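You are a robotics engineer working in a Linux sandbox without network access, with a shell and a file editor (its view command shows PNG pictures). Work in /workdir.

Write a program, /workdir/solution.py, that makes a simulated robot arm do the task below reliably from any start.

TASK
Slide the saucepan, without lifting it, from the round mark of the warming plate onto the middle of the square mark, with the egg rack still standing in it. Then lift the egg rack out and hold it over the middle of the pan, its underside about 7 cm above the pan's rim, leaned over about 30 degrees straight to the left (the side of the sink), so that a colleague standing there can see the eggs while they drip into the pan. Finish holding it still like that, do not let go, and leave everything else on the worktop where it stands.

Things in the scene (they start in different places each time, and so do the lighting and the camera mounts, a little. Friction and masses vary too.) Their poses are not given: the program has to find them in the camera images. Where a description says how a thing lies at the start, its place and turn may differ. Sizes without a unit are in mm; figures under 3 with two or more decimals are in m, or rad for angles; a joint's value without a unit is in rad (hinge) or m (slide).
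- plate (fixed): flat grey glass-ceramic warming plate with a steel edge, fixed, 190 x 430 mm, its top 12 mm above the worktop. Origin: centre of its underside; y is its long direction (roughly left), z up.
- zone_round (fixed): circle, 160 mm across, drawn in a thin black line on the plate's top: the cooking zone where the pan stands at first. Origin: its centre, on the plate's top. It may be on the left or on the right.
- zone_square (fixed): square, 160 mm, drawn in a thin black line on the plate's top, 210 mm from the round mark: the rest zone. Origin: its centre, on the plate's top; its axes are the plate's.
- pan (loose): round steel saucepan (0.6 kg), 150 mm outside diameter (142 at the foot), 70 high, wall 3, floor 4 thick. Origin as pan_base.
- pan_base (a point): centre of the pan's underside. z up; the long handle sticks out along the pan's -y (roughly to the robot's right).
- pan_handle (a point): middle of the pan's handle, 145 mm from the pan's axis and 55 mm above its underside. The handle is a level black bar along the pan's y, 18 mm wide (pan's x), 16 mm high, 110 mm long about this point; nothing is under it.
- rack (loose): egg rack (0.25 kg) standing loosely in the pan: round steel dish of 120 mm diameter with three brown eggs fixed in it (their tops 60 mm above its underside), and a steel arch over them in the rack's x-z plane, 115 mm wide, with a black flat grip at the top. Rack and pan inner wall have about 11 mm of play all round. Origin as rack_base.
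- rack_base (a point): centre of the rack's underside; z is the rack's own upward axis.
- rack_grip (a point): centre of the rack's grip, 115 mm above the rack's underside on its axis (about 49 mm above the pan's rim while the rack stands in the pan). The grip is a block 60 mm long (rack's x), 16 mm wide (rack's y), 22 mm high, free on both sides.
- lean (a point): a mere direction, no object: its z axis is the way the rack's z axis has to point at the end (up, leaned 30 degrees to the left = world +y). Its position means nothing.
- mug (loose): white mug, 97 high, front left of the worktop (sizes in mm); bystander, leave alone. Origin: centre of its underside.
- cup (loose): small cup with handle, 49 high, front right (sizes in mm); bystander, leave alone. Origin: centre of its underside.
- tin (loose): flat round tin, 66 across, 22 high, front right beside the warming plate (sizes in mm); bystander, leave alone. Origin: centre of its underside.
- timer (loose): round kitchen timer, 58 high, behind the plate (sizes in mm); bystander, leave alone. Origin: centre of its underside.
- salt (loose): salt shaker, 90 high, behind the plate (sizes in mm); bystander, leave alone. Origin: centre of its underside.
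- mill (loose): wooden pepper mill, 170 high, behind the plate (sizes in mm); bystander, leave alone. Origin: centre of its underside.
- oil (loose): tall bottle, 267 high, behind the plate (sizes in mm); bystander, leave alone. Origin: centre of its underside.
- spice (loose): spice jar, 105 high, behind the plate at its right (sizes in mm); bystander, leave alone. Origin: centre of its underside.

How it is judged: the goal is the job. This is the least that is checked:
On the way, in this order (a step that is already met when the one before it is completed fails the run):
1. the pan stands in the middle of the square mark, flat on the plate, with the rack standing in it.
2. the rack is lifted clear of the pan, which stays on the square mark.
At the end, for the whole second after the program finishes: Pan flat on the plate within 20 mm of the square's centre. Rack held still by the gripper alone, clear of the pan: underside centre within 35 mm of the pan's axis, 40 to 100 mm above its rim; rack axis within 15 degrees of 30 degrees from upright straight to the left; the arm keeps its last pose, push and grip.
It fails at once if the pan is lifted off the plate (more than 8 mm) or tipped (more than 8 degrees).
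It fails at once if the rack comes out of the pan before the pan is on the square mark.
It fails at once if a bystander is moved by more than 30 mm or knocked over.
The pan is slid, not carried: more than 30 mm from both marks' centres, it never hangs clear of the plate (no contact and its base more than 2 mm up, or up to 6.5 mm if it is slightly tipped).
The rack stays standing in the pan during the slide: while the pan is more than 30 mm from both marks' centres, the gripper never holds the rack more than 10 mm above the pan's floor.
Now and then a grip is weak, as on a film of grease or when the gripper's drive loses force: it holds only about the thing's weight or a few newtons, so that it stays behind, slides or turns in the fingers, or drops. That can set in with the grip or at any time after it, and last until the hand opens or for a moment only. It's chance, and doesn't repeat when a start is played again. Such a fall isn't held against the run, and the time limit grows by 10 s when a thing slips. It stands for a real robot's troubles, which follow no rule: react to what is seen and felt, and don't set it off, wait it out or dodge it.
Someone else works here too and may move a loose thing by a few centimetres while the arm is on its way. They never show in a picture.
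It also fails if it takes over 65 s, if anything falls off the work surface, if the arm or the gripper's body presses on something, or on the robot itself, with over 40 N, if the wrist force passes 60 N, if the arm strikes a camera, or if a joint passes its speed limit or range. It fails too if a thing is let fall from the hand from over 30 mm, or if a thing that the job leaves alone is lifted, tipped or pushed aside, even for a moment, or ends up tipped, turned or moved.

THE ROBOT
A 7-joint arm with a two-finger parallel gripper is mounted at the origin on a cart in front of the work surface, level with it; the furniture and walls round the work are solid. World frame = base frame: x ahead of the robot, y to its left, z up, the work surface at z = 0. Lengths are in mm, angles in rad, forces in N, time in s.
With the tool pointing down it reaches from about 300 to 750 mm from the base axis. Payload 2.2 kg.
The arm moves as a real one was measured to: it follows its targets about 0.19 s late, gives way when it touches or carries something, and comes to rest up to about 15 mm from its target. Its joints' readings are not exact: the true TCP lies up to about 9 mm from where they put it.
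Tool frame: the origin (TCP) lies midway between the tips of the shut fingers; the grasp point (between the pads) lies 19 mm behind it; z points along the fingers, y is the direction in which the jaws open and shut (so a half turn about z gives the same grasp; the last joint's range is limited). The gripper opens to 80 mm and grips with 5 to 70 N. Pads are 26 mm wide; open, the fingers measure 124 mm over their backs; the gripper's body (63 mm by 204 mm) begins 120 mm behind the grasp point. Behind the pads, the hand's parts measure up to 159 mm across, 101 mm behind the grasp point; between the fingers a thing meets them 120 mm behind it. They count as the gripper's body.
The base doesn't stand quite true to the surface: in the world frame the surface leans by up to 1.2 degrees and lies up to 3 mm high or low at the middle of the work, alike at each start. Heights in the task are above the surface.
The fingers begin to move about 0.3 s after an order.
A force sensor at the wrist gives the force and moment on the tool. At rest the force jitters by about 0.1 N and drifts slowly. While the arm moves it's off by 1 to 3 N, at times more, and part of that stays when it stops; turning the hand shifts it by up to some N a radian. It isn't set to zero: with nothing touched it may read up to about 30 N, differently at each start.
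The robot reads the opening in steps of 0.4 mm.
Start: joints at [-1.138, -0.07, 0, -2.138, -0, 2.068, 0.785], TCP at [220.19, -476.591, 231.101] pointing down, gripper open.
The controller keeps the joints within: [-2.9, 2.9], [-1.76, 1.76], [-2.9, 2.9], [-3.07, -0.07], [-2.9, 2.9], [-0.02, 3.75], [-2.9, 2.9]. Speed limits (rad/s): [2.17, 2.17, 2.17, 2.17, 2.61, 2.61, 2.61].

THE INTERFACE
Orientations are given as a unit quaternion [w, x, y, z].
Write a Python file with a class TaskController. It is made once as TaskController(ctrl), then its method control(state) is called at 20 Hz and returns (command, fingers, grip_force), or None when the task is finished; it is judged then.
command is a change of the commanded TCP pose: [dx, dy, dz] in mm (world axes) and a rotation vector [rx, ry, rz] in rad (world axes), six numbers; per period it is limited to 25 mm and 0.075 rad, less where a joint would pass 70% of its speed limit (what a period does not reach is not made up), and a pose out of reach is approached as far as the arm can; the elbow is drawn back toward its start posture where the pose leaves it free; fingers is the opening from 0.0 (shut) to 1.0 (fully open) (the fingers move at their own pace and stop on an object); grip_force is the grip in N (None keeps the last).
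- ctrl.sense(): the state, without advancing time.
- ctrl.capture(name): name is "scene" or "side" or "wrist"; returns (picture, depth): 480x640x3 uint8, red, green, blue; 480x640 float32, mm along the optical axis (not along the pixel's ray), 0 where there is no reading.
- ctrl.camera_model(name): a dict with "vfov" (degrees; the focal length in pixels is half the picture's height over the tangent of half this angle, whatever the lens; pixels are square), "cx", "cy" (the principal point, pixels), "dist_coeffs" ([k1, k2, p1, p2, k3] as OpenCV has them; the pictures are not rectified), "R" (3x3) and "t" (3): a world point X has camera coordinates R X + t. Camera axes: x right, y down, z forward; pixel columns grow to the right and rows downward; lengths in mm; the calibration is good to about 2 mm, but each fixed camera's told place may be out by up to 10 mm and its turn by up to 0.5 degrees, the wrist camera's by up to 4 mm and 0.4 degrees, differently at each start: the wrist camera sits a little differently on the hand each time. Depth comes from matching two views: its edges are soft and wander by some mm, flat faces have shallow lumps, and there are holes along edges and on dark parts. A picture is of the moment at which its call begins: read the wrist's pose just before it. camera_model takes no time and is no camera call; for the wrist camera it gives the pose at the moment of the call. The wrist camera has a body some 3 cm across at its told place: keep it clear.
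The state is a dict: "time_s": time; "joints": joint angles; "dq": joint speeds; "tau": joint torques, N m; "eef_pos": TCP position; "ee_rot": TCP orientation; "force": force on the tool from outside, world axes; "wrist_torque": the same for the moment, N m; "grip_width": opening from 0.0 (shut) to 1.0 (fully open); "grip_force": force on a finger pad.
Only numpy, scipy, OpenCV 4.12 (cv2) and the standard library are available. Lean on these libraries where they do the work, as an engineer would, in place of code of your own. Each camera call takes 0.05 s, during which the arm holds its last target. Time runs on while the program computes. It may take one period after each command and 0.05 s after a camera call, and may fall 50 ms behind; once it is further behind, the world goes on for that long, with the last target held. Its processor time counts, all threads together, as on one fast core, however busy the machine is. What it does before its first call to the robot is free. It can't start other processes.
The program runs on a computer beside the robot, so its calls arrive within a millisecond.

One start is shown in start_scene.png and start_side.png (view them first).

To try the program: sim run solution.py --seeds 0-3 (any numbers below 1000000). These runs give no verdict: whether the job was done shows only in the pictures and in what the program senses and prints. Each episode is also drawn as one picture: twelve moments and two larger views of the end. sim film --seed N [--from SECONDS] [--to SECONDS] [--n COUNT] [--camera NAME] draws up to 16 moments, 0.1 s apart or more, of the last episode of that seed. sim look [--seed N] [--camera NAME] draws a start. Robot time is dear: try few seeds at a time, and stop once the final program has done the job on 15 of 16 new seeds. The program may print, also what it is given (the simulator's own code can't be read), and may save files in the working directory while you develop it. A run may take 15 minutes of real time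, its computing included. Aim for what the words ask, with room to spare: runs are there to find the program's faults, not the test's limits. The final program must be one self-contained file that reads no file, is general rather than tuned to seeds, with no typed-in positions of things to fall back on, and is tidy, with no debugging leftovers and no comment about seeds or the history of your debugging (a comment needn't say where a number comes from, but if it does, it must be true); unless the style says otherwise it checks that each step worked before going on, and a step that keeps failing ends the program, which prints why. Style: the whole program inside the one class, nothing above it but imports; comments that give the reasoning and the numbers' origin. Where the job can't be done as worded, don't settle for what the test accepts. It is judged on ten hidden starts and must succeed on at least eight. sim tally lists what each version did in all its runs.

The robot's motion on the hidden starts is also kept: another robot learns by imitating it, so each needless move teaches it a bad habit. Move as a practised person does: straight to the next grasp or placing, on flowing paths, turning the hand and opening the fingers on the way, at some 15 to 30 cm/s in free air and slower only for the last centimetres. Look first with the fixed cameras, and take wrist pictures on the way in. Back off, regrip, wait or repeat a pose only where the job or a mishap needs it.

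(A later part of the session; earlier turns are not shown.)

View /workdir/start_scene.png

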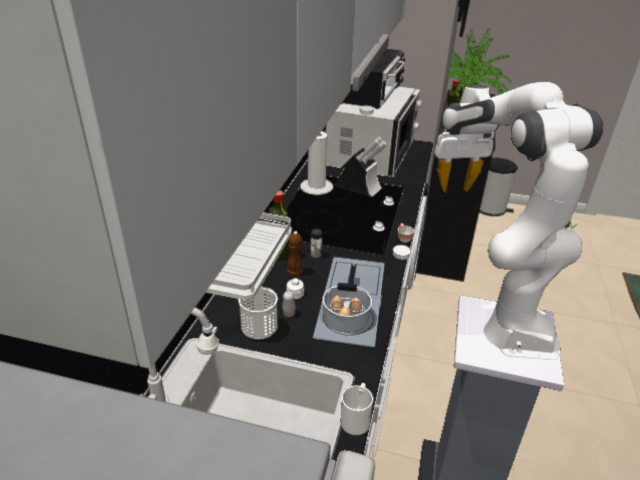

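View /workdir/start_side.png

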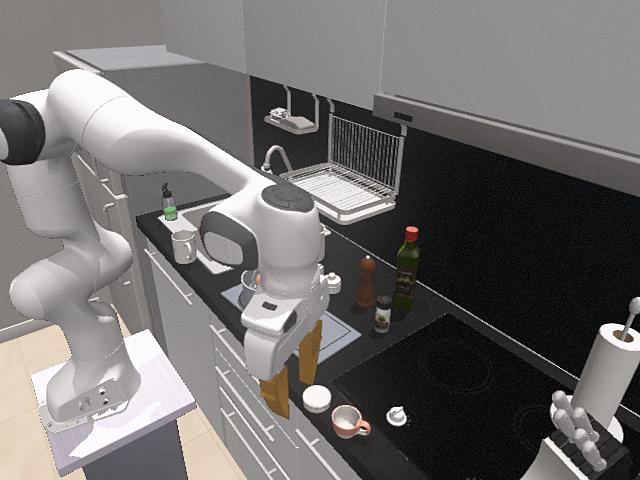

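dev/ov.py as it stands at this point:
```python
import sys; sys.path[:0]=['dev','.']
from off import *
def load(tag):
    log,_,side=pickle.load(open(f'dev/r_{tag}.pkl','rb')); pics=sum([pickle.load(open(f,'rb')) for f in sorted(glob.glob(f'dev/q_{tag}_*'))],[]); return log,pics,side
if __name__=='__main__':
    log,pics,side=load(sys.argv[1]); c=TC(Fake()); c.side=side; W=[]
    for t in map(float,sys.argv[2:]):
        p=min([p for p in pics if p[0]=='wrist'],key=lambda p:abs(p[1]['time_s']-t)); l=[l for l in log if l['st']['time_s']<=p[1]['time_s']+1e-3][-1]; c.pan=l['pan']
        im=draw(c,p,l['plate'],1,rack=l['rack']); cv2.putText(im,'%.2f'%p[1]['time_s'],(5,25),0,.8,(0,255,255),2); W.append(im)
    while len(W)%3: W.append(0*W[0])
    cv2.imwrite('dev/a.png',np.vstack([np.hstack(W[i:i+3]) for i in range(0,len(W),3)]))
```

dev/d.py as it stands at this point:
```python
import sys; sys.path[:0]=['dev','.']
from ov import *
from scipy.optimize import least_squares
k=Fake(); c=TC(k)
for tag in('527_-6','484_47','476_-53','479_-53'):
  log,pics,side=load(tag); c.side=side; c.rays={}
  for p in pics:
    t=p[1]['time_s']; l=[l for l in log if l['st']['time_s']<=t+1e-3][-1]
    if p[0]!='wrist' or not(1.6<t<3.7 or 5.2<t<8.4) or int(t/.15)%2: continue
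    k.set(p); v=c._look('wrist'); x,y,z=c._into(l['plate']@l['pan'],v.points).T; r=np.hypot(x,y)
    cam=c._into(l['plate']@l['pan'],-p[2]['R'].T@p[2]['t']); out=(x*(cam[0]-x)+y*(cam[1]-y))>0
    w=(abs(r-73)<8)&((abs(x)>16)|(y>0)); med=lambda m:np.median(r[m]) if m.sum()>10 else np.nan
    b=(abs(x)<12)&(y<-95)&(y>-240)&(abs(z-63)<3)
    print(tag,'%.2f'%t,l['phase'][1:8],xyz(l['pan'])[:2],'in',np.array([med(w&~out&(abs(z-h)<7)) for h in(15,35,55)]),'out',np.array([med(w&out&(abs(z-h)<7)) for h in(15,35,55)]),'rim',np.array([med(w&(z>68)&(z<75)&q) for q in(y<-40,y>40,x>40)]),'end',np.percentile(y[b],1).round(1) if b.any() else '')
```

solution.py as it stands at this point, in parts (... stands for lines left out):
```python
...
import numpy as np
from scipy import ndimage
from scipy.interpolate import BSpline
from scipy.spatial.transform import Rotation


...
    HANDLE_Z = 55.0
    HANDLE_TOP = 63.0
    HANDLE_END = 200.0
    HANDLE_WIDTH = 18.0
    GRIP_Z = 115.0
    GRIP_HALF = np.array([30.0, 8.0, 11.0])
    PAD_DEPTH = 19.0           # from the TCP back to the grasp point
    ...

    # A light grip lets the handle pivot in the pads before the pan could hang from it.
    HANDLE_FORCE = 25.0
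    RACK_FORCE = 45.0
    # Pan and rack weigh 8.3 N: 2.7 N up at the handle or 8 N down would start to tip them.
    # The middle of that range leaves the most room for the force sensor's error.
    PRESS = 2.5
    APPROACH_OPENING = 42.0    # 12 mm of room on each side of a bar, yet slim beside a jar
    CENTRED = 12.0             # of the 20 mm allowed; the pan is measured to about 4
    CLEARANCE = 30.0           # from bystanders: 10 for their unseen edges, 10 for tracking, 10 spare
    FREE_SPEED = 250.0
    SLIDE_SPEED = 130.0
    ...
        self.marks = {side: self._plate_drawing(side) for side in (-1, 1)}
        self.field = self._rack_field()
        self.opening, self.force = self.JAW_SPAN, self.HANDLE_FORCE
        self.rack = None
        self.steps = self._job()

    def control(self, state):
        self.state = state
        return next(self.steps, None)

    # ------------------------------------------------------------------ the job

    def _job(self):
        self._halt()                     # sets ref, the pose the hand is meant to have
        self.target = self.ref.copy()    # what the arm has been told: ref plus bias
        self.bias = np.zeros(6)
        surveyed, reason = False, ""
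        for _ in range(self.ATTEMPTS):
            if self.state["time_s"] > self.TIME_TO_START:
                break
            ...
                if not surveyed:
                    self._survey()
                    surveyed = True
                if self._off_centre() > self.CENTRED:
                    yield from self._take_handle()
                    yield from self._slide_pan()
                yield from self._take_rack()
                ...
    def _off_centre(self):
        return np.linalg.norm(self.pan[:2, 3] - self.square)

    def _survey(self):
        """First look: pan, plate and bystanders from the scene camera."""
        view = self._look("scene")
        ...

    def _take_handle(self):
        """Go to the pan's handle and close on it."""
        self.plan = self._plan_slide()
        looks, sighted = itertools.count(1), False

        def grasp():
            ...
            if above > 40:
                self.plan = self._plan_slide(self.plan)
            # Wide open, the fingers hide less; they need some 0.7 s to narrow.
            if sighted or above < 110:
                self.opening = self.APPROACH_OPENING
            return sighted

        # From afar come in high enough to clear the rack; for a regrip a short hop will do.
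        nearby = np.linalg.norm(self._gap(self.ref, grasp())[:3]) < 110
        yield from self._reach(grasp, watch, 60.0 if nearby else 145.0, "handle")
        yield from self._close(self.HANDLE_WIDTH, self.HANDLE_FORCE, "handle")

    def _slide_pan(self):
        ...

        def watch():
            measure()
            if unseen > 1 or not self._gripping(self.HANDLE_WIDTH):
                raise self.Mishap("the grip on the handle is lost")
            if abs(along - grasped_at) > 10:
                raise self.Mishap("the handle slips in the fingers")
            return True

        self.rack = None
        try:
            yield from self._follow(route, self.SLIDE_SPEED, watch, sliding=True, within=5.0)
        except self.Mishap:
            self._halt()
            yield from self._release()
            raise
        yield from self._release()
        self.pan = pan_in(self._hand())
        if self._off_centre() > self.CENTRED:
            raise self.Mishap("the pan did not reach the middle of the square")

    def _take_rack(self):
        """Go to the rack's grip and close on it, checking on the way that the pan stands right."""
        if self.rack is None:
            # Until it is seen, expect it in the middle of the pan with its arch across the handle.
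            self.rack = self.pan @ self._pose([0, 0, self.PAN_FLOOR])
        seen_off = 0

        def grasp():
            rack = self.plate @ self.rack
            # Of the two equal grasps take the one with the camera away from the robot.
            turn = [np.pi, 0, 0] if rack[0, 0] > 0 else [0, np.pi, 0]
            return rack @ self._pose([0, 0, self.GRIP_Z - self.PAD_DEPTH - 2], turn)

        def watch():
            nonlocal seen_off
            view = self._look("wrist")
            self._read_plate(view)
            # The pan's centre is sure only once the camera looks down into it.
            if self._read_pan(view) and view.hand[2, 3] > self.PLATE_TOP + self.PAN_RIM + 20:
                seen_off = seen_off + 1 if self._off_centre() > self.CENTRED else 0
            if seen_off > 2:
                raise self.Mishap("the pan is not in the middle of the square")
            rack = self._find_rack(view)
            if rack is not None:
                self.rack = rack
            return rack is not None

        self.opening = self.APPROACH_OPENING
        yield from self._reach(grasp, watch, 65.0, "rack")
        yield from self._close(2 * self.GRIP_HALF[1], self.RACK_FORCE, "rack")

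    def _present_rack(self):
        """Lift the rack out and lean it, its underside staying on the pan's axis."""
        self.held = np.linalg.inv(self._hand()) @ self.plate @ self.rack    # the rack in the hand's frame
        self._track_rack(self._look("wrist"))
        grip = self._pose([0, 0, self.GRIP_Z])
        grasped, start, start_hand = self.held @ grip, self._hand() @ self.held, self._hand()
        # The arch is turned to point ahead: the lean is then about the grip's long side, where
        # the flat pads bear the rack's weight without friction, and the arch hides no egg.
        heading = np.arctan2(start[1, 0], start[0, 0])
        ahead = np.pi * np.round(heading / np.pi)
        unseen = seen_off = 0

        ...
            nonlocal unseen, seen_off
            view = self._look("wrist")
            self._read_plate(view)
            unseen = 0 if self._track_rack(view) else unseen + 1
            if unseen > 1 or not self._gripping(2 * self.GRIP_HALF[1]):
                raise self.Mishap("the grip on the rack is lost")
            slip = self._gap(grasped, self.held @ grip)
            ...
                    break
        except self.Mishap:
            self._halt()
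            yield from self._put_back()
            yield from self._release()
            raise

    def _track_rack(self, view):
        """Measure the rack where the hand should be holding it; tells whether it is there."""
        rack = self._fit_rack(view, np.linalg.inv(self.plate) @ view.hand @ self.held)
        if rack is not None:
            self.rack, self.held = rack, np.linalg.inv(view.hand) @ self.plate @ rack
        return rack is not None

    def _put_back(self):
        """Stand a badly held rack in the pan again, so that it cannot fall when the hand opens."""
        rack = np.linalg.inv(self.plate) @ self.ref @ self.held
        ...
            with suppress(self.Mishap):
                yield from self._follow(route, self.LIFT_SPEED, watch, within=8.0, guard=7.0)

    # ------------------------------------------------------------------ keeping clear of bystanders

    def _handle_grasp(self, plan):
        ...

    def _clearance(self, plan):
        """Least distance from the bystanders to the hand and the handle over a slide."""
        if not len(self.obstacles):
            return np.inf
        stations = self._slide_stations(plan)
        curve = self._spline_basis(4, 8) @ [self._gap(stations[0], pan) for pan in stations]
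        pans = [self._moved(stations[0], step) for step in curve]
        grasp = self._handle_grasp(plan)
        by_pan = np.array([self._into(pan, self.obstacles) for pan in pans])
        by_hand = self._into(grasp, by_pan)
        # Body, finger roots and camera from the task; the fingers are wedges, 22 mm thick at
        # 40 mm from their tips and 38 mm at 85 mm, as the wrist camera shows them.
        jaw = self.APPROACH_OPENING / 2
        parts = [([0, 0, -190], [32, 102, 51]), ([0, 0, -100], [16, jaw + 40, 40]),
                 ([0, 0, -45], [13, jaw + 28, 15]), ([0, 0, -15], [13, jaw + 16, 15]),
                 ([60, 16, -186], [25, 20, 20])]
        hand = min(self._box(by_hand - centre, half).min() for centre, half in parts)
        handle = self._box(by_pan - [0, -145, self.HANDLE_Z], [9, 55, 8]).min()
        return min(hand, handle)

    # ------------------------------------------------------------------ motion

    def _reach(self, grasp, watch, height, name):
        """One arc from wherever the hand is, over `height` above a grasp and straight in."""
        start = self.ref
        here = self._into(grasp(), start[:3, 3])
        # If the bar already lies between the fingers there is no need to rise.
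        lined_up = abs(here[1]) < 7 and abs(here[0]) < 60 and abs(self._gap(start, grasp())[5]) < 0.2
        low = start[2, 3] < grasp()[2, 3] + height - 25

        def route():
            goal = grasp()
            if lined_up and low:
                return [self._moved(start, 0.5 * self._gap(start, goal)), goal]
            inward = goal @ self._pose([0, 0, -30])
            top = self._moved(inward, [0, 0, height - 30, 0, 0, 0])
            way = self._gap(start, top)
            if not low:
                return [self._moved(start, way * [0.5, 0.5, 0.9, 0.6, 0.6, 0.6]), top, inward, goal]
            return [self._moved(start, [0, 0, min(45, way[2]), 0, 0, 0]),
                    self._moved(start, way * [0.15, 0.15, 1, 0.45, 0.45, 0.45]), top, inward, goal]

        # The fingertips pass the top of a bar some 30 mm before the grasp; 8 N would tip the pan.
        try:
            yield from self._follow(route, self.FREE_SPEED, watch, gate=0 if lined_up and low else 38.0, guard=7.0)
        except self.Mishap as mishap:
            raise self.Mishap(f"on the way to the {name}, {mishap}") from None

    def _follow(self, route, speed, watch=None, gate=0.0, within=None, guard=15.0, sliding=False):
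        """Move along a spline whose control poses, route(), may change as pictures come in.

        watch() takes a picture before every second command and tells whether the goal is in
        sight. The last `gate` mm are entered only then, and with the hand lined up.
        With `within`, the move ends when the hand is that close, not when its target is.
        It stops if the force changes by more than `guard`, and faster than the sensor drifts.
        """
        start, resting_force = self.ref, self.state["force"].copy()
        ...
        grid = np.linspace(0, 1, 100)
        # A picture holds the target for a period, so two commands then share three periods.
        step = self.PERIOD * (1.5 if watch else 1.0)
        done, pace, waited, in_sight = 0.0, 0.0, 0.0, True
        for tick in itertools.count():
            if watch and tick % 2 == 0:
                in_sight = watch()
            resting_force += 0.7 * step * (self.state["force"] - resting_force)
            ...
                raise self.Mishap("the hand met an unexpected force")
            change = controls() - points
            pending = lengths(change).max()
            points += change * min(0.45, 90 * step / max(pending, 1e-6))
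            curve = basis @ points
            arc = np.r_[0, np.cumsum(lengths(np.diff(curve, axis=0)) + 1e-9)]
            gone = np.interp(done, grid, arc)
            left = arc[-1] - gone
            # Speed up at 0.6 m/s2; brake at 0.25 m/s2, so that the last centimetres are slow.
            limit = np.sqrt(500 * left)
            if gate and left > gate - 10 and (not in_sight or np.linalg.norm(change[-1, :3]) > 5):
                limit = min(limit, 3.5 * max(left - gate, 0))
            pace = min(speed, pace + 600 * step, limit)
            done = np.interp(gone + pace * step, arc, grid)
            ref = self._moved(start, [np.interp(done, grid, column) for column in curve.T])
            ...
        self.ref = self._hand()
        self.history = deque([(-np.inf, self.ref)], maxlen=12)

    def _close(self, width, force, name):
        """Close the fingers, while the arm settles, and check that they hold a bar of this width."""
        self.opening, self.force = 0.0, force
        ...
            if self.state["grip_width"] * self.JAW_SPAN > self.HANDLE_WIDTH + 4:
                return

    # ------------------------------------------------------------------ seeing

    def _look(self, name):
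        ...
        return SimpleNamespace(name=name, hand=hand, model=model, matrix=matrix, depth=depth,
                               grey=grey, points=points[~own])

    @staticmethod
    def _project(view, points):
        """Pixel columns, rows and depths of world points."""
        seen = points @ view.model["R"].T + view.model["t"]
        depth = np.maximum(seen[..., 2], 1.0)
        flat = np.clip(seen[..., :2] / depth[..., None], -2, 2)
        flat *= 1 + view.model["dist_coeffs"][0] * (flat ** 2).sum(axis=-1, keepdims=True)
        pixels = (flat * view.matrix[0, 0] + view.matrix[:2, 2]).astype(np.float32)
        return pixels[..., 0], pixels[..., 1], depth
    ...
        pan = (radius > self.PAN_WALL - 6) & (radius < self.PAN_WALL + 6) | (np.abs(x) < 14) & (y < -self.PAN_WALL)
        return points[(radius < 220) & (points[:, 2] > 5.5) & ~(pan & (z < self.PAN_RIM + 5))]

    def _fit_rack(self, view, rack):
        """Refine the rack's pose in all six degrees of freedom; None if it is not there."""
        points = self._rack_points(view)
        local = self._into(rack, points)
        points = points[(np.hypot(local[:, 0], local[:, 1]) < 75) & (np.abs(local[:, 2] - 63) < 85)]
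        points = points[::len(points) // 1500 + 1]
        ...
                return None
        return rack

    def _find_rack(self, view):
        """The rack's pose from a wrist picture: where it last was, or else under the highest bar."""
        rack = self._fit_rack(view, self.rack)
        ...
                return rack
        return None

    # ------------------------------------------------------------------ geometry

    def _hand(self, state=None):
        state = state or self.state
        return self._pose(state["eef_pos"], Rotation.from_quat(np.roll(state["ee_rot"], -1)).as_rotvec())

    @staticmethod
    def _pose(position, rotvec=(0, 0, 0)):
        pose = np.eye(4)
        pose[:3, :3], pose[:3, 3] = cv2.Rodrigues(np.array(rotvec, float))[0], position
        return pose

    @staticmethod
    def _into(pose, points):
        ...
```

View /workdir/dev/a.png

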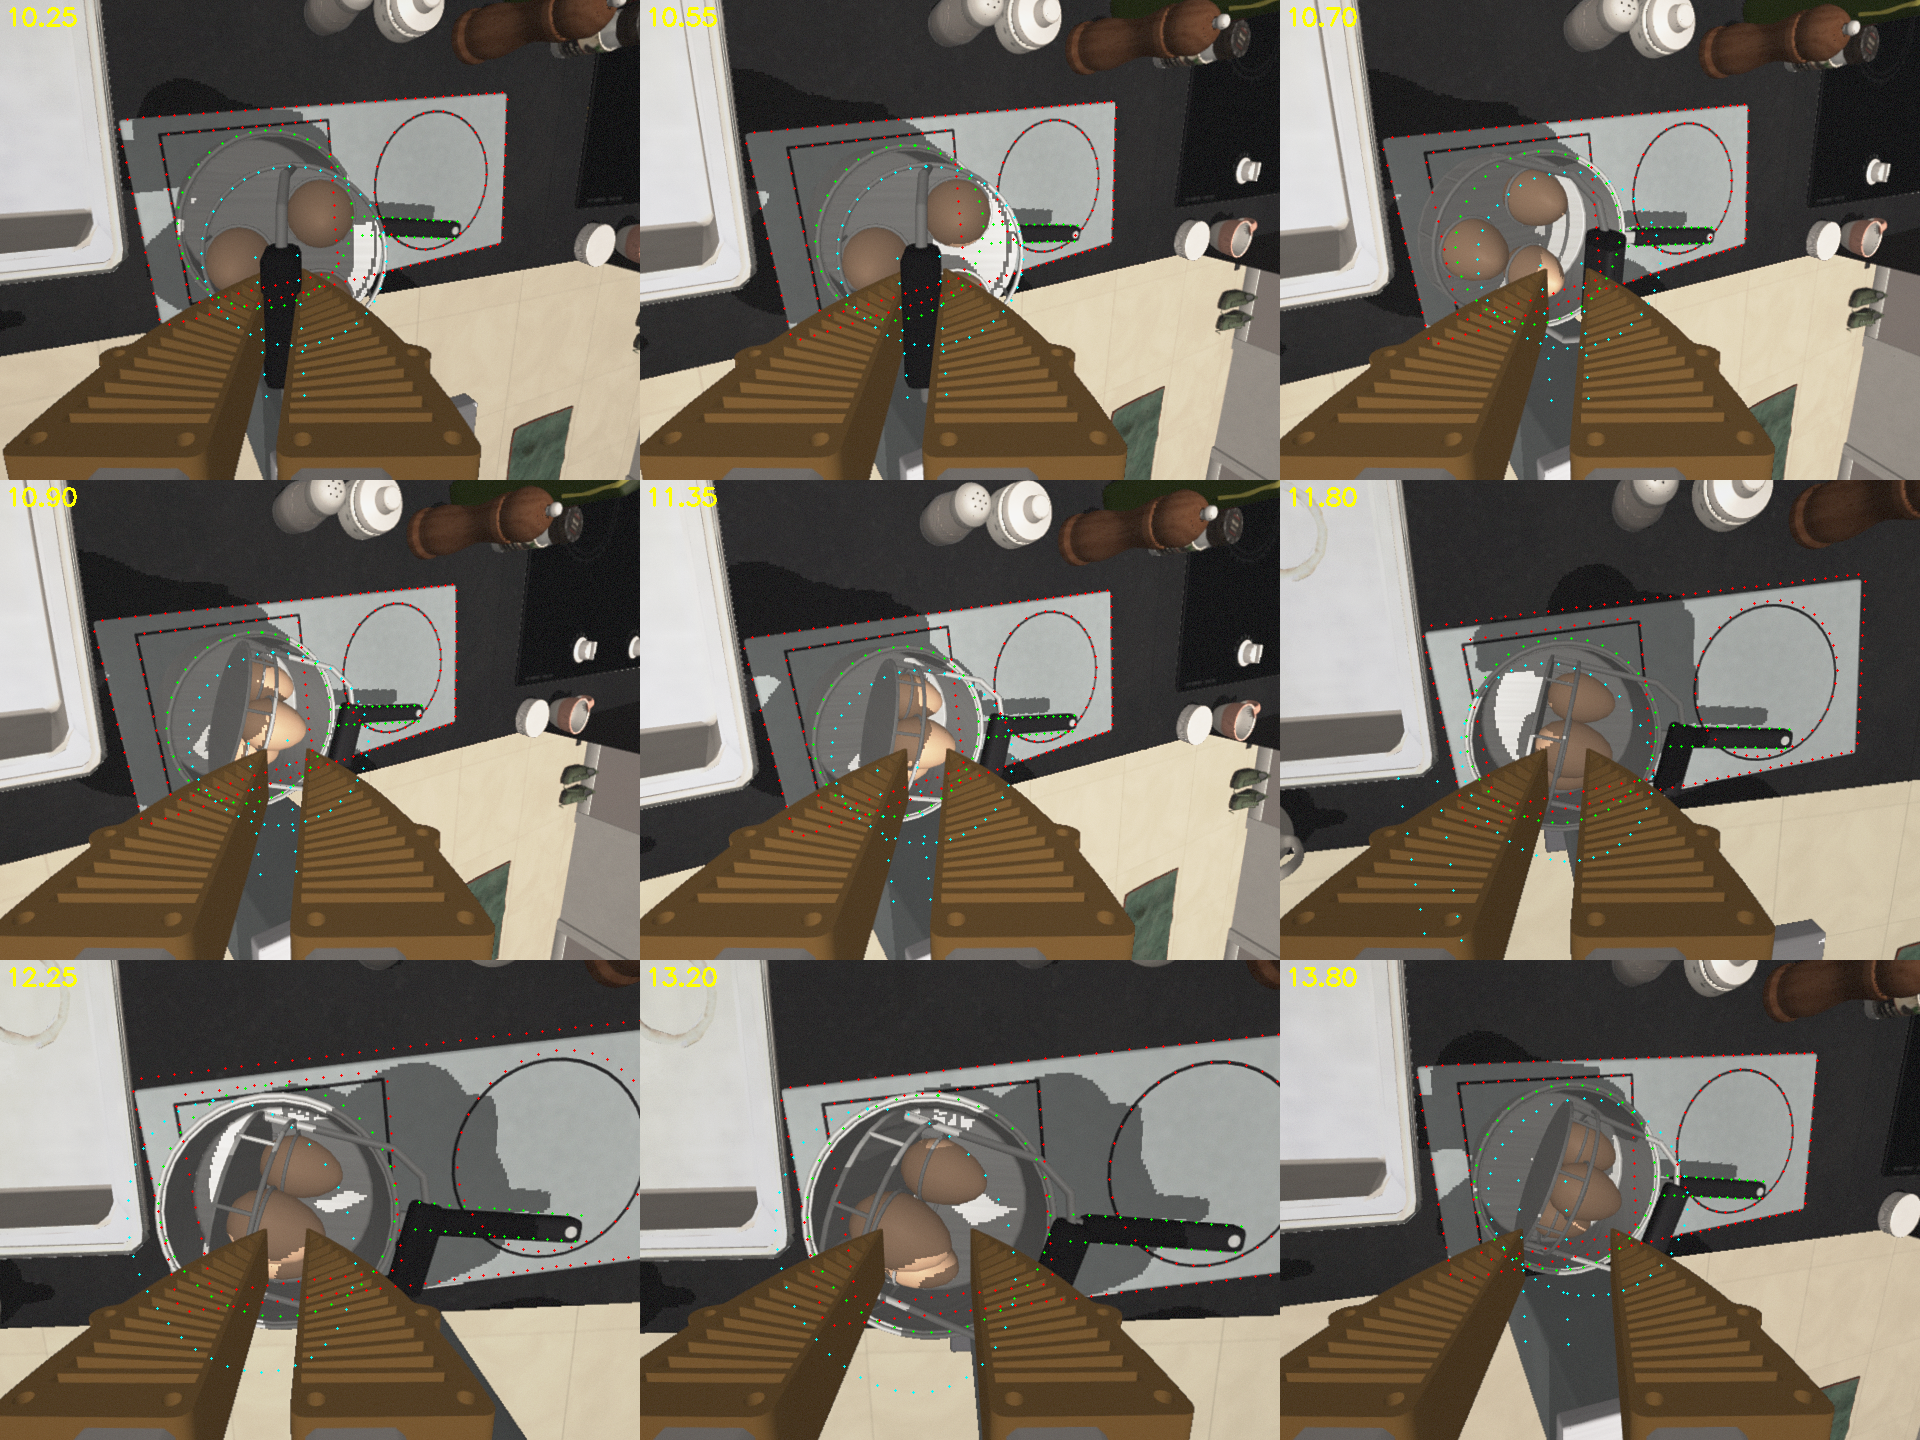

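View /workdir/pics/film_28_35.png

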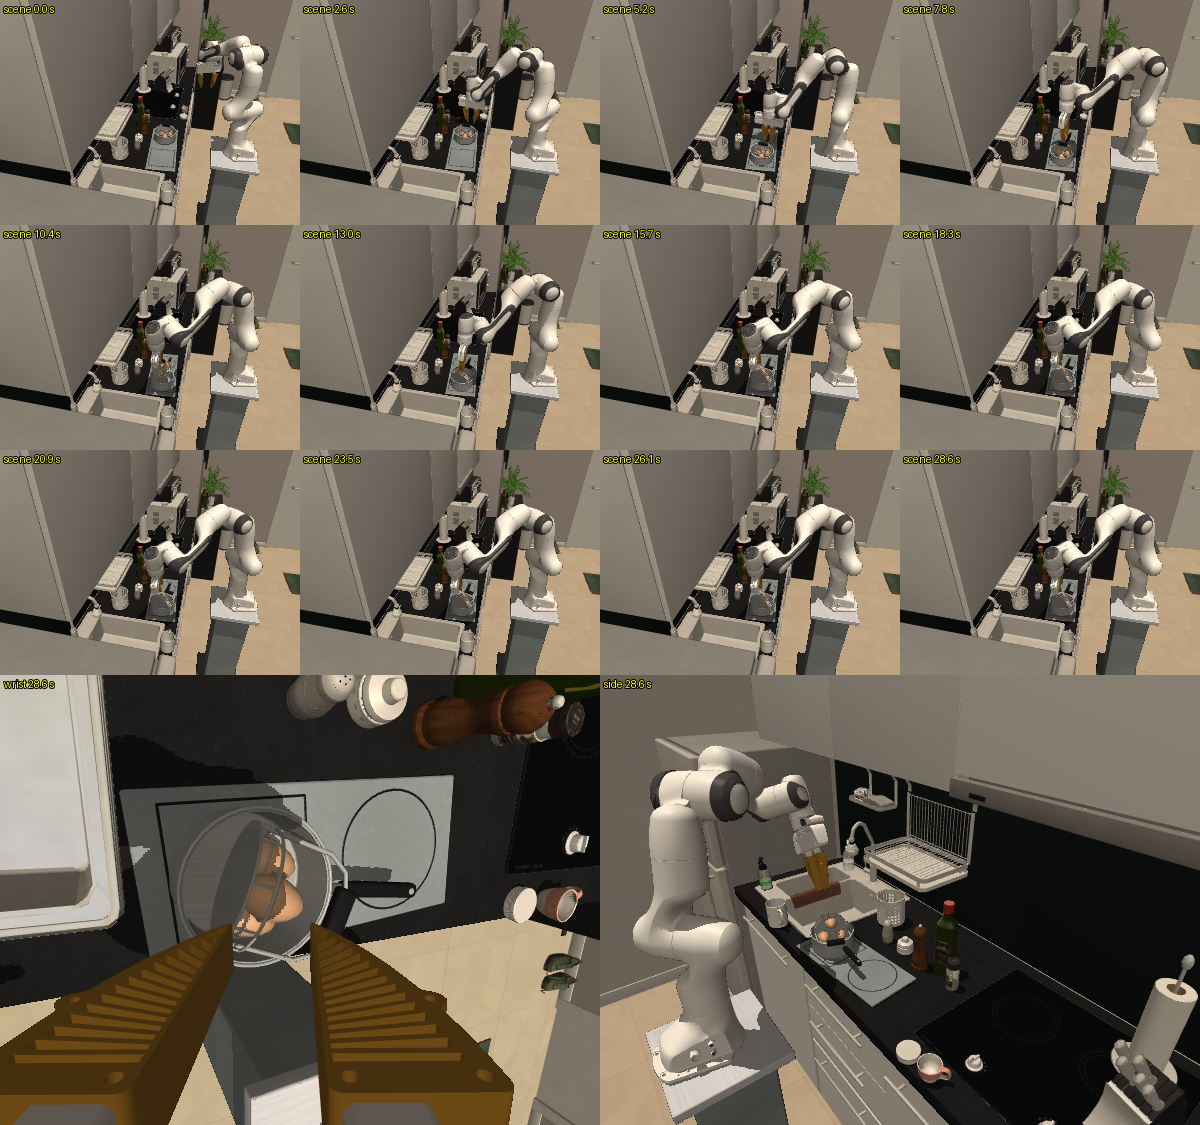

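```bash
cd /workdir; mkdir -p dev/keep; cp dev/?_472_54* dev/?_486_59* dev/keep/; python3 - <<'E'
exec(open('dev/ed.py').read())
rep("""                if self._off_centre() > self.CENTRED:
                    yield from self._take_handle()""","""                if self.rack is not None:      # only after a mishap with the rack
                    yield from self._seek_rack()
                    if self._toppled():
                        yield from self._take_rack()
                        yield from self._put_back()
                        yield from self._seek_rack()
                    if self._toppled():
                        raise self.Mishap("the rack did not stand up again")
                if self._off_centre() > self.CENTRED:
                    yield from self._take_handle()""")
rep("""    def _survey(self):""","""    def _toppled(self):
        return self.rack[2, 2] < np.cos(np.radians(20))

    def _survey(self):""")
rep("""        self.plan = self._plan_slide()
        looks""","""        self.plan, self.rack = self._plan_slide(), None
        looks""")
rep("""        self.rack = None
        try:
            yield from self._follow(route, self.SLIDE_SPEED, watch, sliding=True, within=5.0)
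        except self.Mishap:
            self._halt()
""","""        try:
            yield from self._follow(route, self.SLIDE_SPEED, watch, sliding=True, within=5.0)
        except self.Mishap:
""")
rep("""            if sighted or above < 110:
                self.opening = self.APPROACH_OPENING
""","""            if sighted or above < 130:
                self.opening = self.APPROACH_OPENING
""")
rep('yield from self._close(self.HANDLE_WIDTH, self.HANDLE_FORCE, "handle")','yield from self._close(self.HANDLE_WIDTHS, self.HANDLE_FORCE, "handle")')
rep("not self._gripping(self.HANDLE_WIDTH)","not self._gripping(self.HANDLE_WIDTHS)")
rep("    HANDLE_WIDTH = 18.0\n","")
rep("""    RACK_FORCE = 45.0
""","""    RACK_FORCE = 45.0
    # Openings that mean a hold: the pads give by about 3 mm on the 18 mm handle and the 16 mm grip.
    # A toppled rack may be caught across the grip's 27 mm diagonal.
    HANDLE_WIDTHS = (12.0, 22.0)
    GRIP_WIDTHS = (10.0, 20.0)
    TOPPLED_WIDTHS = (10.0, 30.0)
""")
between("    def _take_rack","    def _present_rack",'''    def _take_rack(self):
        """Go to the rack's grip and close on it, checking on the way that the pan stands right."""
        if self.rack is None:
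            # Until it is seen, expect it in the middle of the pan with its arch across the handle.
            self.rack = self.pan @ self._pose([0, 0, self.PAN_FLOOR])
        toppled, seen_off = self._toppled(), 0
        style = self._plan_righting() if toppled else (1.0, 0.0, self.PAD_DEPTH + 2)

        def grasp():
            return self.plate @ self._rack_grasp(*style)

        def watch():
            nonlocal seen_off
            view = self._look("wrist")
            self._read_plate(view)
            # The pan's centre is sure only once the camera looks down into it.
            if self._read_pan(view) and view.hand[2, 3] > self.PLATE_TOP + self.PAN_RIM + 20:
                seen_off = seen_off + 1 if self._off_centre() > self.CENTRED else 0
            if seen_off > 2 and not toppled:
                raise self.Mishap("the pan is not in the middle of the square")
            sighted = self._read_rack(view)
            if self._toppled() != toppled:
                raise self.Mishap("the rack does not lie as expected")
            return sighted

        self.opening = self.APPROACH_OPENING + (6 if toppled else 0)
        yield from self._reach(grasp, watch, 65.0, "rack")
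        yield from self._close(self.TOPPLED_WIDTHS if toppled else self.GRIP_WIDTHS, self.RACK_FORCE, "rack")
        self.held = np.linalg.inv(self._hand()) @ self.plate @ self.rack    # the rack in the hand's frame

    def _rack_grasp(self, righted, along, depth):
        """The hand in the plate's frame, its tips `depth` past a point `along` the rack's grip.

        It lies along the rack's axis if `righted` is 0 and points straight down if it is 1.
        """
        point = self.rack @ self._pose([along, 0, self.GRIP_Z])
        point = self._moved(point, np.r_[0, 0, 0, righted * self._righting(self.rack)])
        # Of the two equal grasps take the one with the camera away from the robot.
        return point @ self._pose([0, 0, -depth], [np.pi, 0, 0] if point[0, 0] > 0 else [0, np.pi, 0])

''')
rep("""        self.held = np.linalg.inv(self._hand()) @ self.plate @ self.rack    # the rack in the hand's frame
        self._track_rack""","""        self._track_rack""")
rep("not self._gripping(2 * self.GRIP_HALF[1])","not self._gripping(self.GRIP_WIDTHS)")
rep("""            self._halt()
            yield from self._put_back()
            yield from self._release()
            raise
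""","""            yield from self._put_back()
            raise
""")
between("    def _put_back","    # ------------------------------------------------------------------ keeping clear",'''    # ------------------------------------------------------------------ after a mishap with the rack

    def _put_back(self):
        """Stand the rack in the pan, if it is still in the hand, and only then let go of it."""
        def in_hand():
            if self.state["grip_width"] * self.JAW_SPAN < self.GRIP_HALF[1]:
                return False
            view = self._look("wrist")
            self._read_plate(view)
            if not self._track_rack(view) and self._read_rack(view):
                self.held = np.linalg.inv(view.hand) @ self.plate @ self.rack
            return np.linalg.norm((self.held @ [0, 0, self.GRIP_Z, 1])[:3] + [0, 0, self.PAD_DEPTH]) < 45

        def watch():
            if not in_hand():
                self._halt()
                raise self.Mishap("the rack has left the fingers")
            return True

        def route():
            return [self.plate @ self._moved(rack, [*(self.pan[:2, 3] - rack[:2, 3]), z - rack[2, 3], *(share * turn)])
                    @ np.linalg.inv(self.held) for z, share in stations]

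        if self.rack[2, 3] < 30:
            # It has hardly left the floor: see first whether it comes along as the arm runs out.
            for _ in range(6):
                yield self._command(self.ref)
        for _ in range(3):
            if not in_hand():
                break
            rack = np.linalg.inv(self.plate) @ self.ref @ self.held
            turn = self._righting(rack)
            if self.rack[2, 3] < self.PAN_FLOOR + 10 and not self._toppled():
                break
            # On the pan's axis the dish can turn freely, if high enough for its edge to clear the floor.
            lowest = self.PAN_FLOOR + 68 * np.sin(min(np.linalg.norm(turn), np.pi / 2))
            upright = np.clip(rack[2, 3], lowest, self.PAN_RIM + 15)
            stations = [(max(upright, rack[2, 3] + share * (upright - rack[2, 3])), share) for share in (0.25, 0.55, 0.85)]
            stations += [(0.6 * upright, 1.0), (self.PAN_FLOOR + 1, 1.0)]
            with suppress(self.Mishap):
                yield from self._follow(route, self.LIFT_SPEED, watch, within=6.0, guard=9.0)
        yield from self._release()

    def _seek_rack(self):
        """See how rack and pan now stand, from higher up if they do not show from here."""
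        # Seen from these two places over the pan, no part of it is behind the fingers in both.
        for place in (None, (-45, 40), (-45, -40)):
            if place:
                base = (self.plate @ [*(self.pan[:2, 3] + place), 175, 1])[:3]
                route = [self.ref @ self._pose([0, 0, -40 * (self.ref[2, 3] < base[2] - 20)]),
                         self._pose(base, [np.pi, 0, 0])]
                yield from self._follow(lambda: route, self.FREE_SPEED, within=15.0)
            view = self._look("wrist")
            self._read_plate(view)
            self._read_pan(view)
            if self._read_rack(view, tries=3):
                return
        raise self.Mishap("the rack is not to be seen in the pan")

    def _plan_righting(self):
        """A grasp on a toppled rack. The hand takes about half the tilt before, half after righting it."""
        for righted in (0.5, 0.65, 0.35):
            # Keep the lower finger off the pan's handle, which the grip may be lying over.
            along = max((0.0, 16.0, -16.0), key=lambda along: min(
                30, abs(self._into(self.pan, (self.rack @ [along, 0, self.GRIP_Z, 1])[:3])[0])))
            hand = self._rack_grasp(righted, along, 11.0)
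            after = self._pose([*self.pan[:2, 3], self.PAN_FLOOR], self._righting(self.rack))
            after[:3, :3] = after[:3, :3] @ self.rack[:3, :3]
            if min(self._hand_room(self._into(pose, self.obstacles))
                   for pose in (hand, after @ np.linalg.inv(self.rack) @ hand)) > 15:
                return righted, along, 11.0
        raise self.Mishap("the toppled rack cannot be reached without touching something else")

''')
between("        if not len(self.obstacles):","    # ------------------------------------------------------------------ motion",'''        stations = self._slide_stations(plan)
        curve = self._spline_basis(4, 8) @ [self._gap(stations[0], pan) for pan in stations]
        by_pan = np.vstack([self._into(self._moved(stations[0], step), self.obstacles) for step in curve])
        handle = self._box(by_pan - [0, -145, self.HANDLE_Z], [9, 55, 8]).min(initial=np.inf)
        return min(handle, self._hand_room(self._into(self._handle_grasp(plan), by_pan)))

    def _hand_room(self, points):
        """Least distance from points in the tool's frame to the hand."""
        # Body and finger roots as in the task, the camera at its told place. The fingers are
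        # wedges: in the wrist camera, 22 mm thick at 40 mm from their tips and 38 mm at 85 mm.
        jaw = self.APPROACH_OPENING / 2
        parts = [([0, 0, -190], [32, 102, 51]), ([0, 0, -100], [16, jaw + 40, 40]),
                 ([0, 0, -45], [13, jaw + 28, 15]), ([0, 0, -15], [13, jaw + 16, 15]),
                 ([60, 16, -186], [25, 20, 20])]
        return min(self._box(points - centre, half).min(initial=np.inf) for centre, half in parts)

''')
between("    def _reach","    def _follow",'''    def _reach(self, grasp, watch, height, name):
        """One arc from wherever the hand is to `height` before a grasp, and straight in from there."""
        def route():
            goal = grasp()
            if astride:
                return [self._moved(start, 0.5 * self._gap(start, goal)), goal]
            top, inward = goal @ self._pose([0, 0, -height]), goal @ self._pose([0, 0, -30])
            way = self._gap(start, top)
            if not low:
                return [self._moved(start, way * [0.5, 0.5, 0.9, 0.6, 0.6, 0.6]), top, inward, goal]
            return [start @ self._pose([0, 0, -min(45, way[2])]),
                    self._moved(start, way * [0.15, 0.15, 1, 0.45, 0.45, 0.45]), top, inward, goal]

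        try:
            sighted, start = watch(), self.ref
            here = self._into(grasp(), start[:3, 3])
            # With the bar already between the open fingers there is no need to rise.
            astride = (sighted and (np.abs(here) < [60, 7, 15]).all()
                       and np.linalg.norm(self._gap(start, grasp())[3:]) < 0.2)
            low = start[2, 3] < grasp()[2, 3] + height - 25
            # The fingertips pass the top of a bar some 30 mm before the grasp; 8 N would tip the pan.
            yield from self._follow(route, self.FREE_SPEED, watch, gate=0.0 if astride else 38.0, guard=7.0)
        except self.Mishap as mishap:
            raise self.Mishap(f"on the way to the {name}, {mishap}") from None

''')
rep("""        watch() takes a picture before every second command and tells whether the goal is in
        sight. The last `gate` mm are entered only then, and with the hand lined up.
""","""        watch() takes a picture before every second command and tells whether the goal is in
        sight. The last `gate` mm are entered only then, with hand and fingers set for it, and
        the move stops if the goal shifts after that.
""")
rep("""        done, pace, waited, in_sight = 0.0, 0.0, 0.0, True
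        for tick in itertools.count():
            if watch and tick % 2 == 0:""","""        done, pace, waited, in_sight, entered_for = 0.0, 0.0, 0.0, False, None
        for tick in itertools.count():
            if watch and tick % 2:""")
rep("""            if gate and left > gate - 10 and (not in_sight or np.linalg.norm(change[-1, :3]) > 5):
                limit = min(limit, 3.5 * max(left - gate, 0))
""","""            goal = points[-1, :3] + change[-1, :3] * (1 - blend)
            if gate and left > gate - 8:
                fingers_set = abs(self.state["grip_width"] * self.JAW_SPAN - self.opening) < 12
                if not (in_sight and fingers_set and np.linalg.norm(change[-1, :3]) < 6):
                    limit = min(limit, 3.5 * max(left - gate, 0))
                entered_for = goal
            elif entered_for is not None and np.linalg.norm(goal - entered_for) > 10:
                self._halt()
                raise self.Mishap("it has shifted")
""")
rep("""            points += change * min(0.45, 90 * step / max(pending, 1e-6))
""","""            # New goals are blended in, at no more than 90 mm/s.
            blend = min(0.45, 90 * step / max(pending, 1e-6))
            points += change * blend
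""")
between("    def _close(self","    # ------------------------------------------------------------------ seeing",'''    def _close(self, widths, force, name):
        """Close the fingers, while the arm settles, and check that they hold a bar."""
        self.opening, self.force = 0.0, force
        for tick in range(24):
            # They meet the bar some 0.5 s after the order; up to then the hand hangs free.
            yield self._command(self.ref, self.PERIOD if tick < 8 else 0)
            if tick == 7:
                self.unloaded = self.state["force"].copy()
            if tick > 7 and self._gripping(widths):
                return
        yield from self._release()
        raise self.Mishap(f"the fingers did not get hold of the {name}")

    def _gripping(self, widths):
        width = self.state["grip_width"] * self.JAW_SPAN
        return widths[0] < width < widths[1] and self.state["grip_force"] > 0.4 * self.force

    def _release(self):
        """Open the fingers and wait until they have begun to part."""
        self.opening = self.APPROACH_OPENING
        parted = max(self.state["grip_width"] * self.JAW_SPAN + 5, self.GRIP_WIDTHS[1])
        for _ in range(20):
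            yield self._command(self.ref, trim=0)
            if self.state["grip_width"] * self.JAW_SPAN > parted:
                return

''')
rep("""        rack = self._fit_rack(view, np.linalg.inv(self.plate) @ view.hand @ self.held)""","""        rack = self._fit_rack(self._rack_points(view), np.linalg.inv(self.plate) @ view.hand @ self.held)""")
rep('''    def _fit_rack(self, view, rack):
        """Refine the rack's pose in all six degrees of freedom; None if it is not there."""
        points = self._rack_points(view)
''','''    def _fit_rack(self, points, rack):
        """Refine the rack's pose in all six degrees of freedom; None if it is not there."""
''')
between("    def _find_rack","    # ------------------------------------------------------------------ geometry",'''    def _read_rack(self, view, tries=1):
        """Update the rack from a wrist picture, however it lies in the pan; tells whether it was seen."""
        points = self._rack_points(view)
        for guess in itertools.chain([self.rack], self._rack_guesses(points, tries)):
            rack = self._fit_rack(points, guess)
            if rack is not None:
                self.rack = rack
                return True
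        return False

    def _rack_guesses(self, points, tries):
        """Rough poses: dish and eggs are the bulk of the points, the grip a dense clump apart from it."""
        bulk = points[np.linalg.norm(points[:, :2] - self.pan[:2, 3], axis=1) < self.PAN_WALL]
        if len(bulk) < 200:
            return
        middle = np.median(bulk, axis=0)
        distance = np.linalg.norm(points - middle, axis=1)
        outer = points[(distance > 65) & (distance < 125) & (points[:, 2] > self.PAN_RIM - 10)]
        for _ in range(tries):
            if len(outer) < 25:
                return
            probes = outer[::len(outer) // 60 + 1]
            densest = probes[KDTree(outer).query_ball_point(probes, 14, return_length=True).argmax()]
            near = np.linalg.norm(outer - densest, axis=1) < 36
            clump, outer = outer[near], outer[~near]
            if len(clump) < 25:
                continue
            centre = clump.mean(axis=0) - [0, 0, 8]      # the camera sees its upper side
            ahead = np.linalg.svd(clump - clump.mean(axis=0), full_matrices=False)[2][0]
            ahead *= np.copysign(1, ahead @ self.rack[:3, 0])
            # It stands upright or points away from its bulk, and its eggs may face either way.
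            ups = [centre - middle + [0, 0, 10]] + [[0, 0, 1]] * int(centre[2] > self.GRIP_Z - 10)
            for sign, up in itertools.product((1, -1), ups[::-1]):
                axes = [up / np.linalg.norm(up), sign * ahead]
                spin = Rotation.align_vectors(axes, [[0, 0, 1], [1, 0, 0]])[0]
                yield self._pose(centre, spin.as_rotvec()) @ self._pose([0, 0, -self.GRIP_Z])

''')
rep("from scipy.spatial.transform","from scipy.spatial import KDTree\nfrom scipy.spatial.transform")
rep("""    @staticmethod
    def _box""",'''    @staticmethod
    def _righting(pose):
        """The rotation vector that stands a pose upright by the shortest way."""
        return Rotation.align_vectors([[0, 0, 1]], [pose[:3, 2]])[0].as_rotvec()

    @staticmethod
    def _box''')
save()
E
cat > dev/d.py <<'E'
import sys; sys.path[:0]=['dev','.']
from ov import *
k=Fake(); c=TC(k); W=[]
for tag,t0,t1 in(('472_54',10.6,14.2),('486_59',11,15.7)):
  log,_,side=pickle.load(open(f'dev/keep/r_{tag}.pkl','rb')); pics=sum([pickle.load(open(f,'rb')) for f in sorted(glob.glob(f'dev/keep/q_{tag}_*'))],[]); c.side=side; c.rays={}
  for p in pics:
    t=p[1]['time_s']; l=[l for l in log if l['st']['time_s']<=t+1e-3][-1]
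    if not t0<t<t1: continue
    k.set(p); v=c._look('wrist'); c.plate,c.pan,c.plate_search=l['plate'],l['pan'],12; c._read_plate(v); okp=c._read_pan(v); c.rack=c.pan@c._pose([0,0,140]); a=time.time(); ok=c._read_rack(v,3)
    print(tag,'%.2f %.3f'%(t,time.time()-a),okp,xyz(c.pan)[:2],ok,(c.rack[:3,3],c.rack[:3,2]*57,c._into(c.pan,(c.rack@[0,0,115,1])[:3])) if ok else '')
E
python3 dev/d.py
```

```text
472_54 10.70 0.017 True [  0.4 112.9] True (array([ 17.7, 154.8,  70.6]), array([ -7. , -15.3,  54.5]), array([  0.9,  11.5, 180.8]))
472_54 10.85 0.009 True [ -0.1 113.8] True (array([ 16.2, 145.2,  67.1]), array([-22.5, -51.9,   6.9]), array([-13.8, -77.6,  81.5]))
472_54 10.90 0.009 True [  0.1 113. ] True (array([ 13.7, 139.2,  62.2]), array([-21. , -52.1,   9.5]), array([-13.4, -82.9,  82.5]))
472_54 11.05 0.009 True [  0. 113.] True (array([ 10.4, 137.2,  61.8]), array([-19.8, -52.9,   7.7]), array([-14. , -86.6,  77.3]))
472_54 11.20 0.008 True [  0.1 113.3] True (array([ 10.5, 137.1,  61.5]), array([-19.7, -52.9,   7.8]), array([-13.8, -86.9,  77.7]))
472_54 11.35 0.013 True [  0. 113.] False 
472_54 11.50 0.014 True [  0.2 113.1] False 
472_54 11.65 0.013 True [  0.4 112.6] False 
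472_54 11.80 0.009 True [  0.3 112.1] True (array([ 11.9, 135.1,  61.4]), array([-21.4, -52.2,   8.2]), array([-16. , -86.7,  77.9]))
472_54 11.95 0.032 True [  0.3 111.4] False 
472_54 12.10 0.011 True [  0.6 111.9] True (array([ 11.4, 134.8,  61.9]), array([-20. , -52.8,   7.9]), array([-13.5, -87.6,  78. ]))
472_54 12.25 0.021 True [  0.5 111.5] True (array([ 42.8, 125.5,  83.3]), array([-28.8, -49.1,  -2.4]), array([  0.3, -86.6,  78.5]))
472_54 12.40 0.012 True [  0.4 112.1] True (array([ 12.4, 135.5,  61.1]), array([-21. , -52.3,   8.8]), array([-14.4, -86.3,  78.8]))
472_54 12.90 0.011 True [ -0.1 112.1] True (array([ 15.3, 138.6,  60.4]), array([-23.4, -50.5,  12.3]), array([-17.3, -79.9,  85.5]))
472_54 13.05 0.011 True [ -0.3 112.2] True (array([ 16.4, 141.2,  60.1]), array([-23.2, -49.9,  14.7]), array([-16.4, -76.1,  90. ]))
472_54 13.20 0.046 True [ -0.1 112.3] False 
472_54 13.35 0.016 True [  0.  112.5] True (array([ 39.1, 128.5,  82. ]), array([-28. , -49.6,  -1.5]), array([ -1.4, -85.9,  79.3]))
472_54 13.50 0.031 True [  0.2 112.2] False 
472_54 13.65 0.027 True [ -0.4 112.5] False 
472_54 13.80 0.016 True [ -0.1 113.1] False 
486_59 11.05 0.018 True [   6.6 -102.5] True (array([  -1.5, -102. ,  133.2]), array([-0.2, 23.9, 51.7]), array([-17.9,  46.1, 237.8]))
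486_59 11.30 0.022 True [   5.7 -103. ] False 
486_59 11.45 0.010 True [   5.6 -103.5] True (array([  18.9, -141.8,    8.7]), array([ 1. , -9.8, 56.1]), array([ 26.1, -54.1, 122.1]))
486_59 11.50 0.008 True [   5.9 -103.4] True (array([  12.3, -145. ,   11.5]), array([ 5.6, -6.9, 56.3]), array([ 28.4, -50.9, 125.4]))
486_59 11.65 0.010 True [   6. -102.] True (array([   3.9, -101.5,    9.6]), array([ 4.5, -2.6, 56.8]), array([  7.8,  -3.2, 124.5]))
486_59 11.80 0.010 True [   6.3 -101.7] True (array([   8.5, -101.8,    4.2]), array([ 0.6,  1. , 57. ]), array([  2.9,   2.5, 119.3]))
486_59 11.95 0.010 True [   6.9 -102.6] True (array([   8.6, -102.9,    4.2]), array([ 0.5,  0.9, 57. ]), array([  2.3,   2. , 119.1]))
486_59 12.10 0.012 True [   6.7 -102.2] True (array([   8.8, -102.8,    4.2]), array([ 0.4,  0.7, 57. ]), array([  2.6,   1.4, 119.4]))
486_59 12.25 0.010 True [   7.4 -102.3] True (array([   8.7, -102.3,    4.3]), array([ 0.4,  0.7, 57. ]), array([  1.8,   1.8, 119.1]))
486_59 12.40 0.010 True [   7.1 -102.7] True (array([   8. , -100.9,    4.2]), array([ 0.4,  0.2, 57. ]), array([  1.2,   2.4, 119. ]))
486_59 12.55 0.010 True [   7.7 -103.4] True (array([  9. , -99.9,   4.1]), array([ 0.4, -0. , 57. ]), array([  1.4,   3.7, 118.7]))
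486_59 12.70 0.011 True [   7.1 -103.1] True (array([ 10. , -97.7,   4.1]), array([ 0.3,  0. , 57. ]), array([  2.2,   5.9, 118.8]))
486_59 12.85 0.012 True [   7.2 -102.9] True (array([ 10.1, -98.2,   4.1]), array([ 0.2, -0.1, 57. ]), array([  2.3,   5.1, 118.8]))
486_59 13.40 0.012 True [   6.8 -103.1] True (array([ 13.3, -96.6,   3.9]), array([-0. ,  0.3, 57. ]), array([  4.8,   8.4, 118.9]))
486_59 13.55 0.010 True [   6.6 -103.3] True (array([ 11.7, -94.4,   4. ]), array([ 0.2,  0.5, 57. ]), array([  3.3,  10.7, 119.2]))
486_59 13.70 0.011 True [   6.7 -103.3] True (array([ 11.3, -94.4,   3.9]), array([ 0.2,  0.3, 57. ]), array([  3. ,  10.2, 119.1]))
486_59 13.85 0.010 True [   7.1 -102.7] True (array([ 10.9, -95.2,   3.9]), array([ 0.1,  0.3, 57. ]), array([  2.4,   8.8, 119. ]))
486_59 14.00 0.011 True [   7.2 -102.3] True (array([ 10.1, -97.8,   4.1]), array([ 0.4,  0.7, 57. ]), array([  2.4,   6.6, 119.3]))
486_59 14.15 0.010 True [   6.9 -101.8] True (array([ 10.3, -98.5,   4.2]), array([ 0.5,  1. , 57. ]), array([  3.2,   6.1, 119.2]))
486_59 14.30 0.012 True [   7.2 -102.1] True (array([ 11. , -98.6,   4.1]), array([ 0.5,  1. , 57. ]), array([  3.7,   6.4, 119.2]))
486_59 14.45 0.016 True [   7.1 -102.1] True (array([ 10.5, -98.7,   4.1]), array([ 0.4,  0.8, 57. ]), array([  3.2,   5.9, 119.3]))
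486_59 14.60 0.017 True [   6.9 -102.1] True (array([ 10.3, -97.7,   4.1]), array([ 0.3,  0.6, 57. ]), array([  2.8,   6.4, 119.2]))
486_59 14.75 0.015 True [   6.6 -102.7] True (array([  9.8, -97.1,   4. ]), array([ 0.3,  0.5, 57. ]), array([  2.5,   7.1, 119.1]))
486_59 14.90 0.015 True [   7.1 -102.4] True (array([ 10.2, -96.5,   4. ]), array([ 0.1,  0.3, 57. ]), array([  2. ,   7.1, 119.1]))
486_59 15.05 0.016 True [   6.8 -102.7] True (array([  9.9, -95.6,   4. ]), array([ 0.1,  0.1, 57. ]), array([  1.8,   8. , 119.2]))
486_59 15.20 0.015 True [   6.7 -103.5] True (array([ 10.4, -95.6,   3.9]), array([ 0.2,  0.1, 57. ]), array([  2.3,   8.7, 119.2]))
486_59 15.35 0.017 True [   6.8 -103.7] True (array([ 10.9, -95.3,   3.9]), array([ 0.3,  0.2, 57. ]), array([  2.8,   9.5, 119.3]))
486_59 15.50 0.017 True [   6.8 -103.4] True (array([ 10.8, -94.8,   3.9]), array([ 0.2,  0.1, 57. ]), array([  2.5,   9.4, 119.2]))
```

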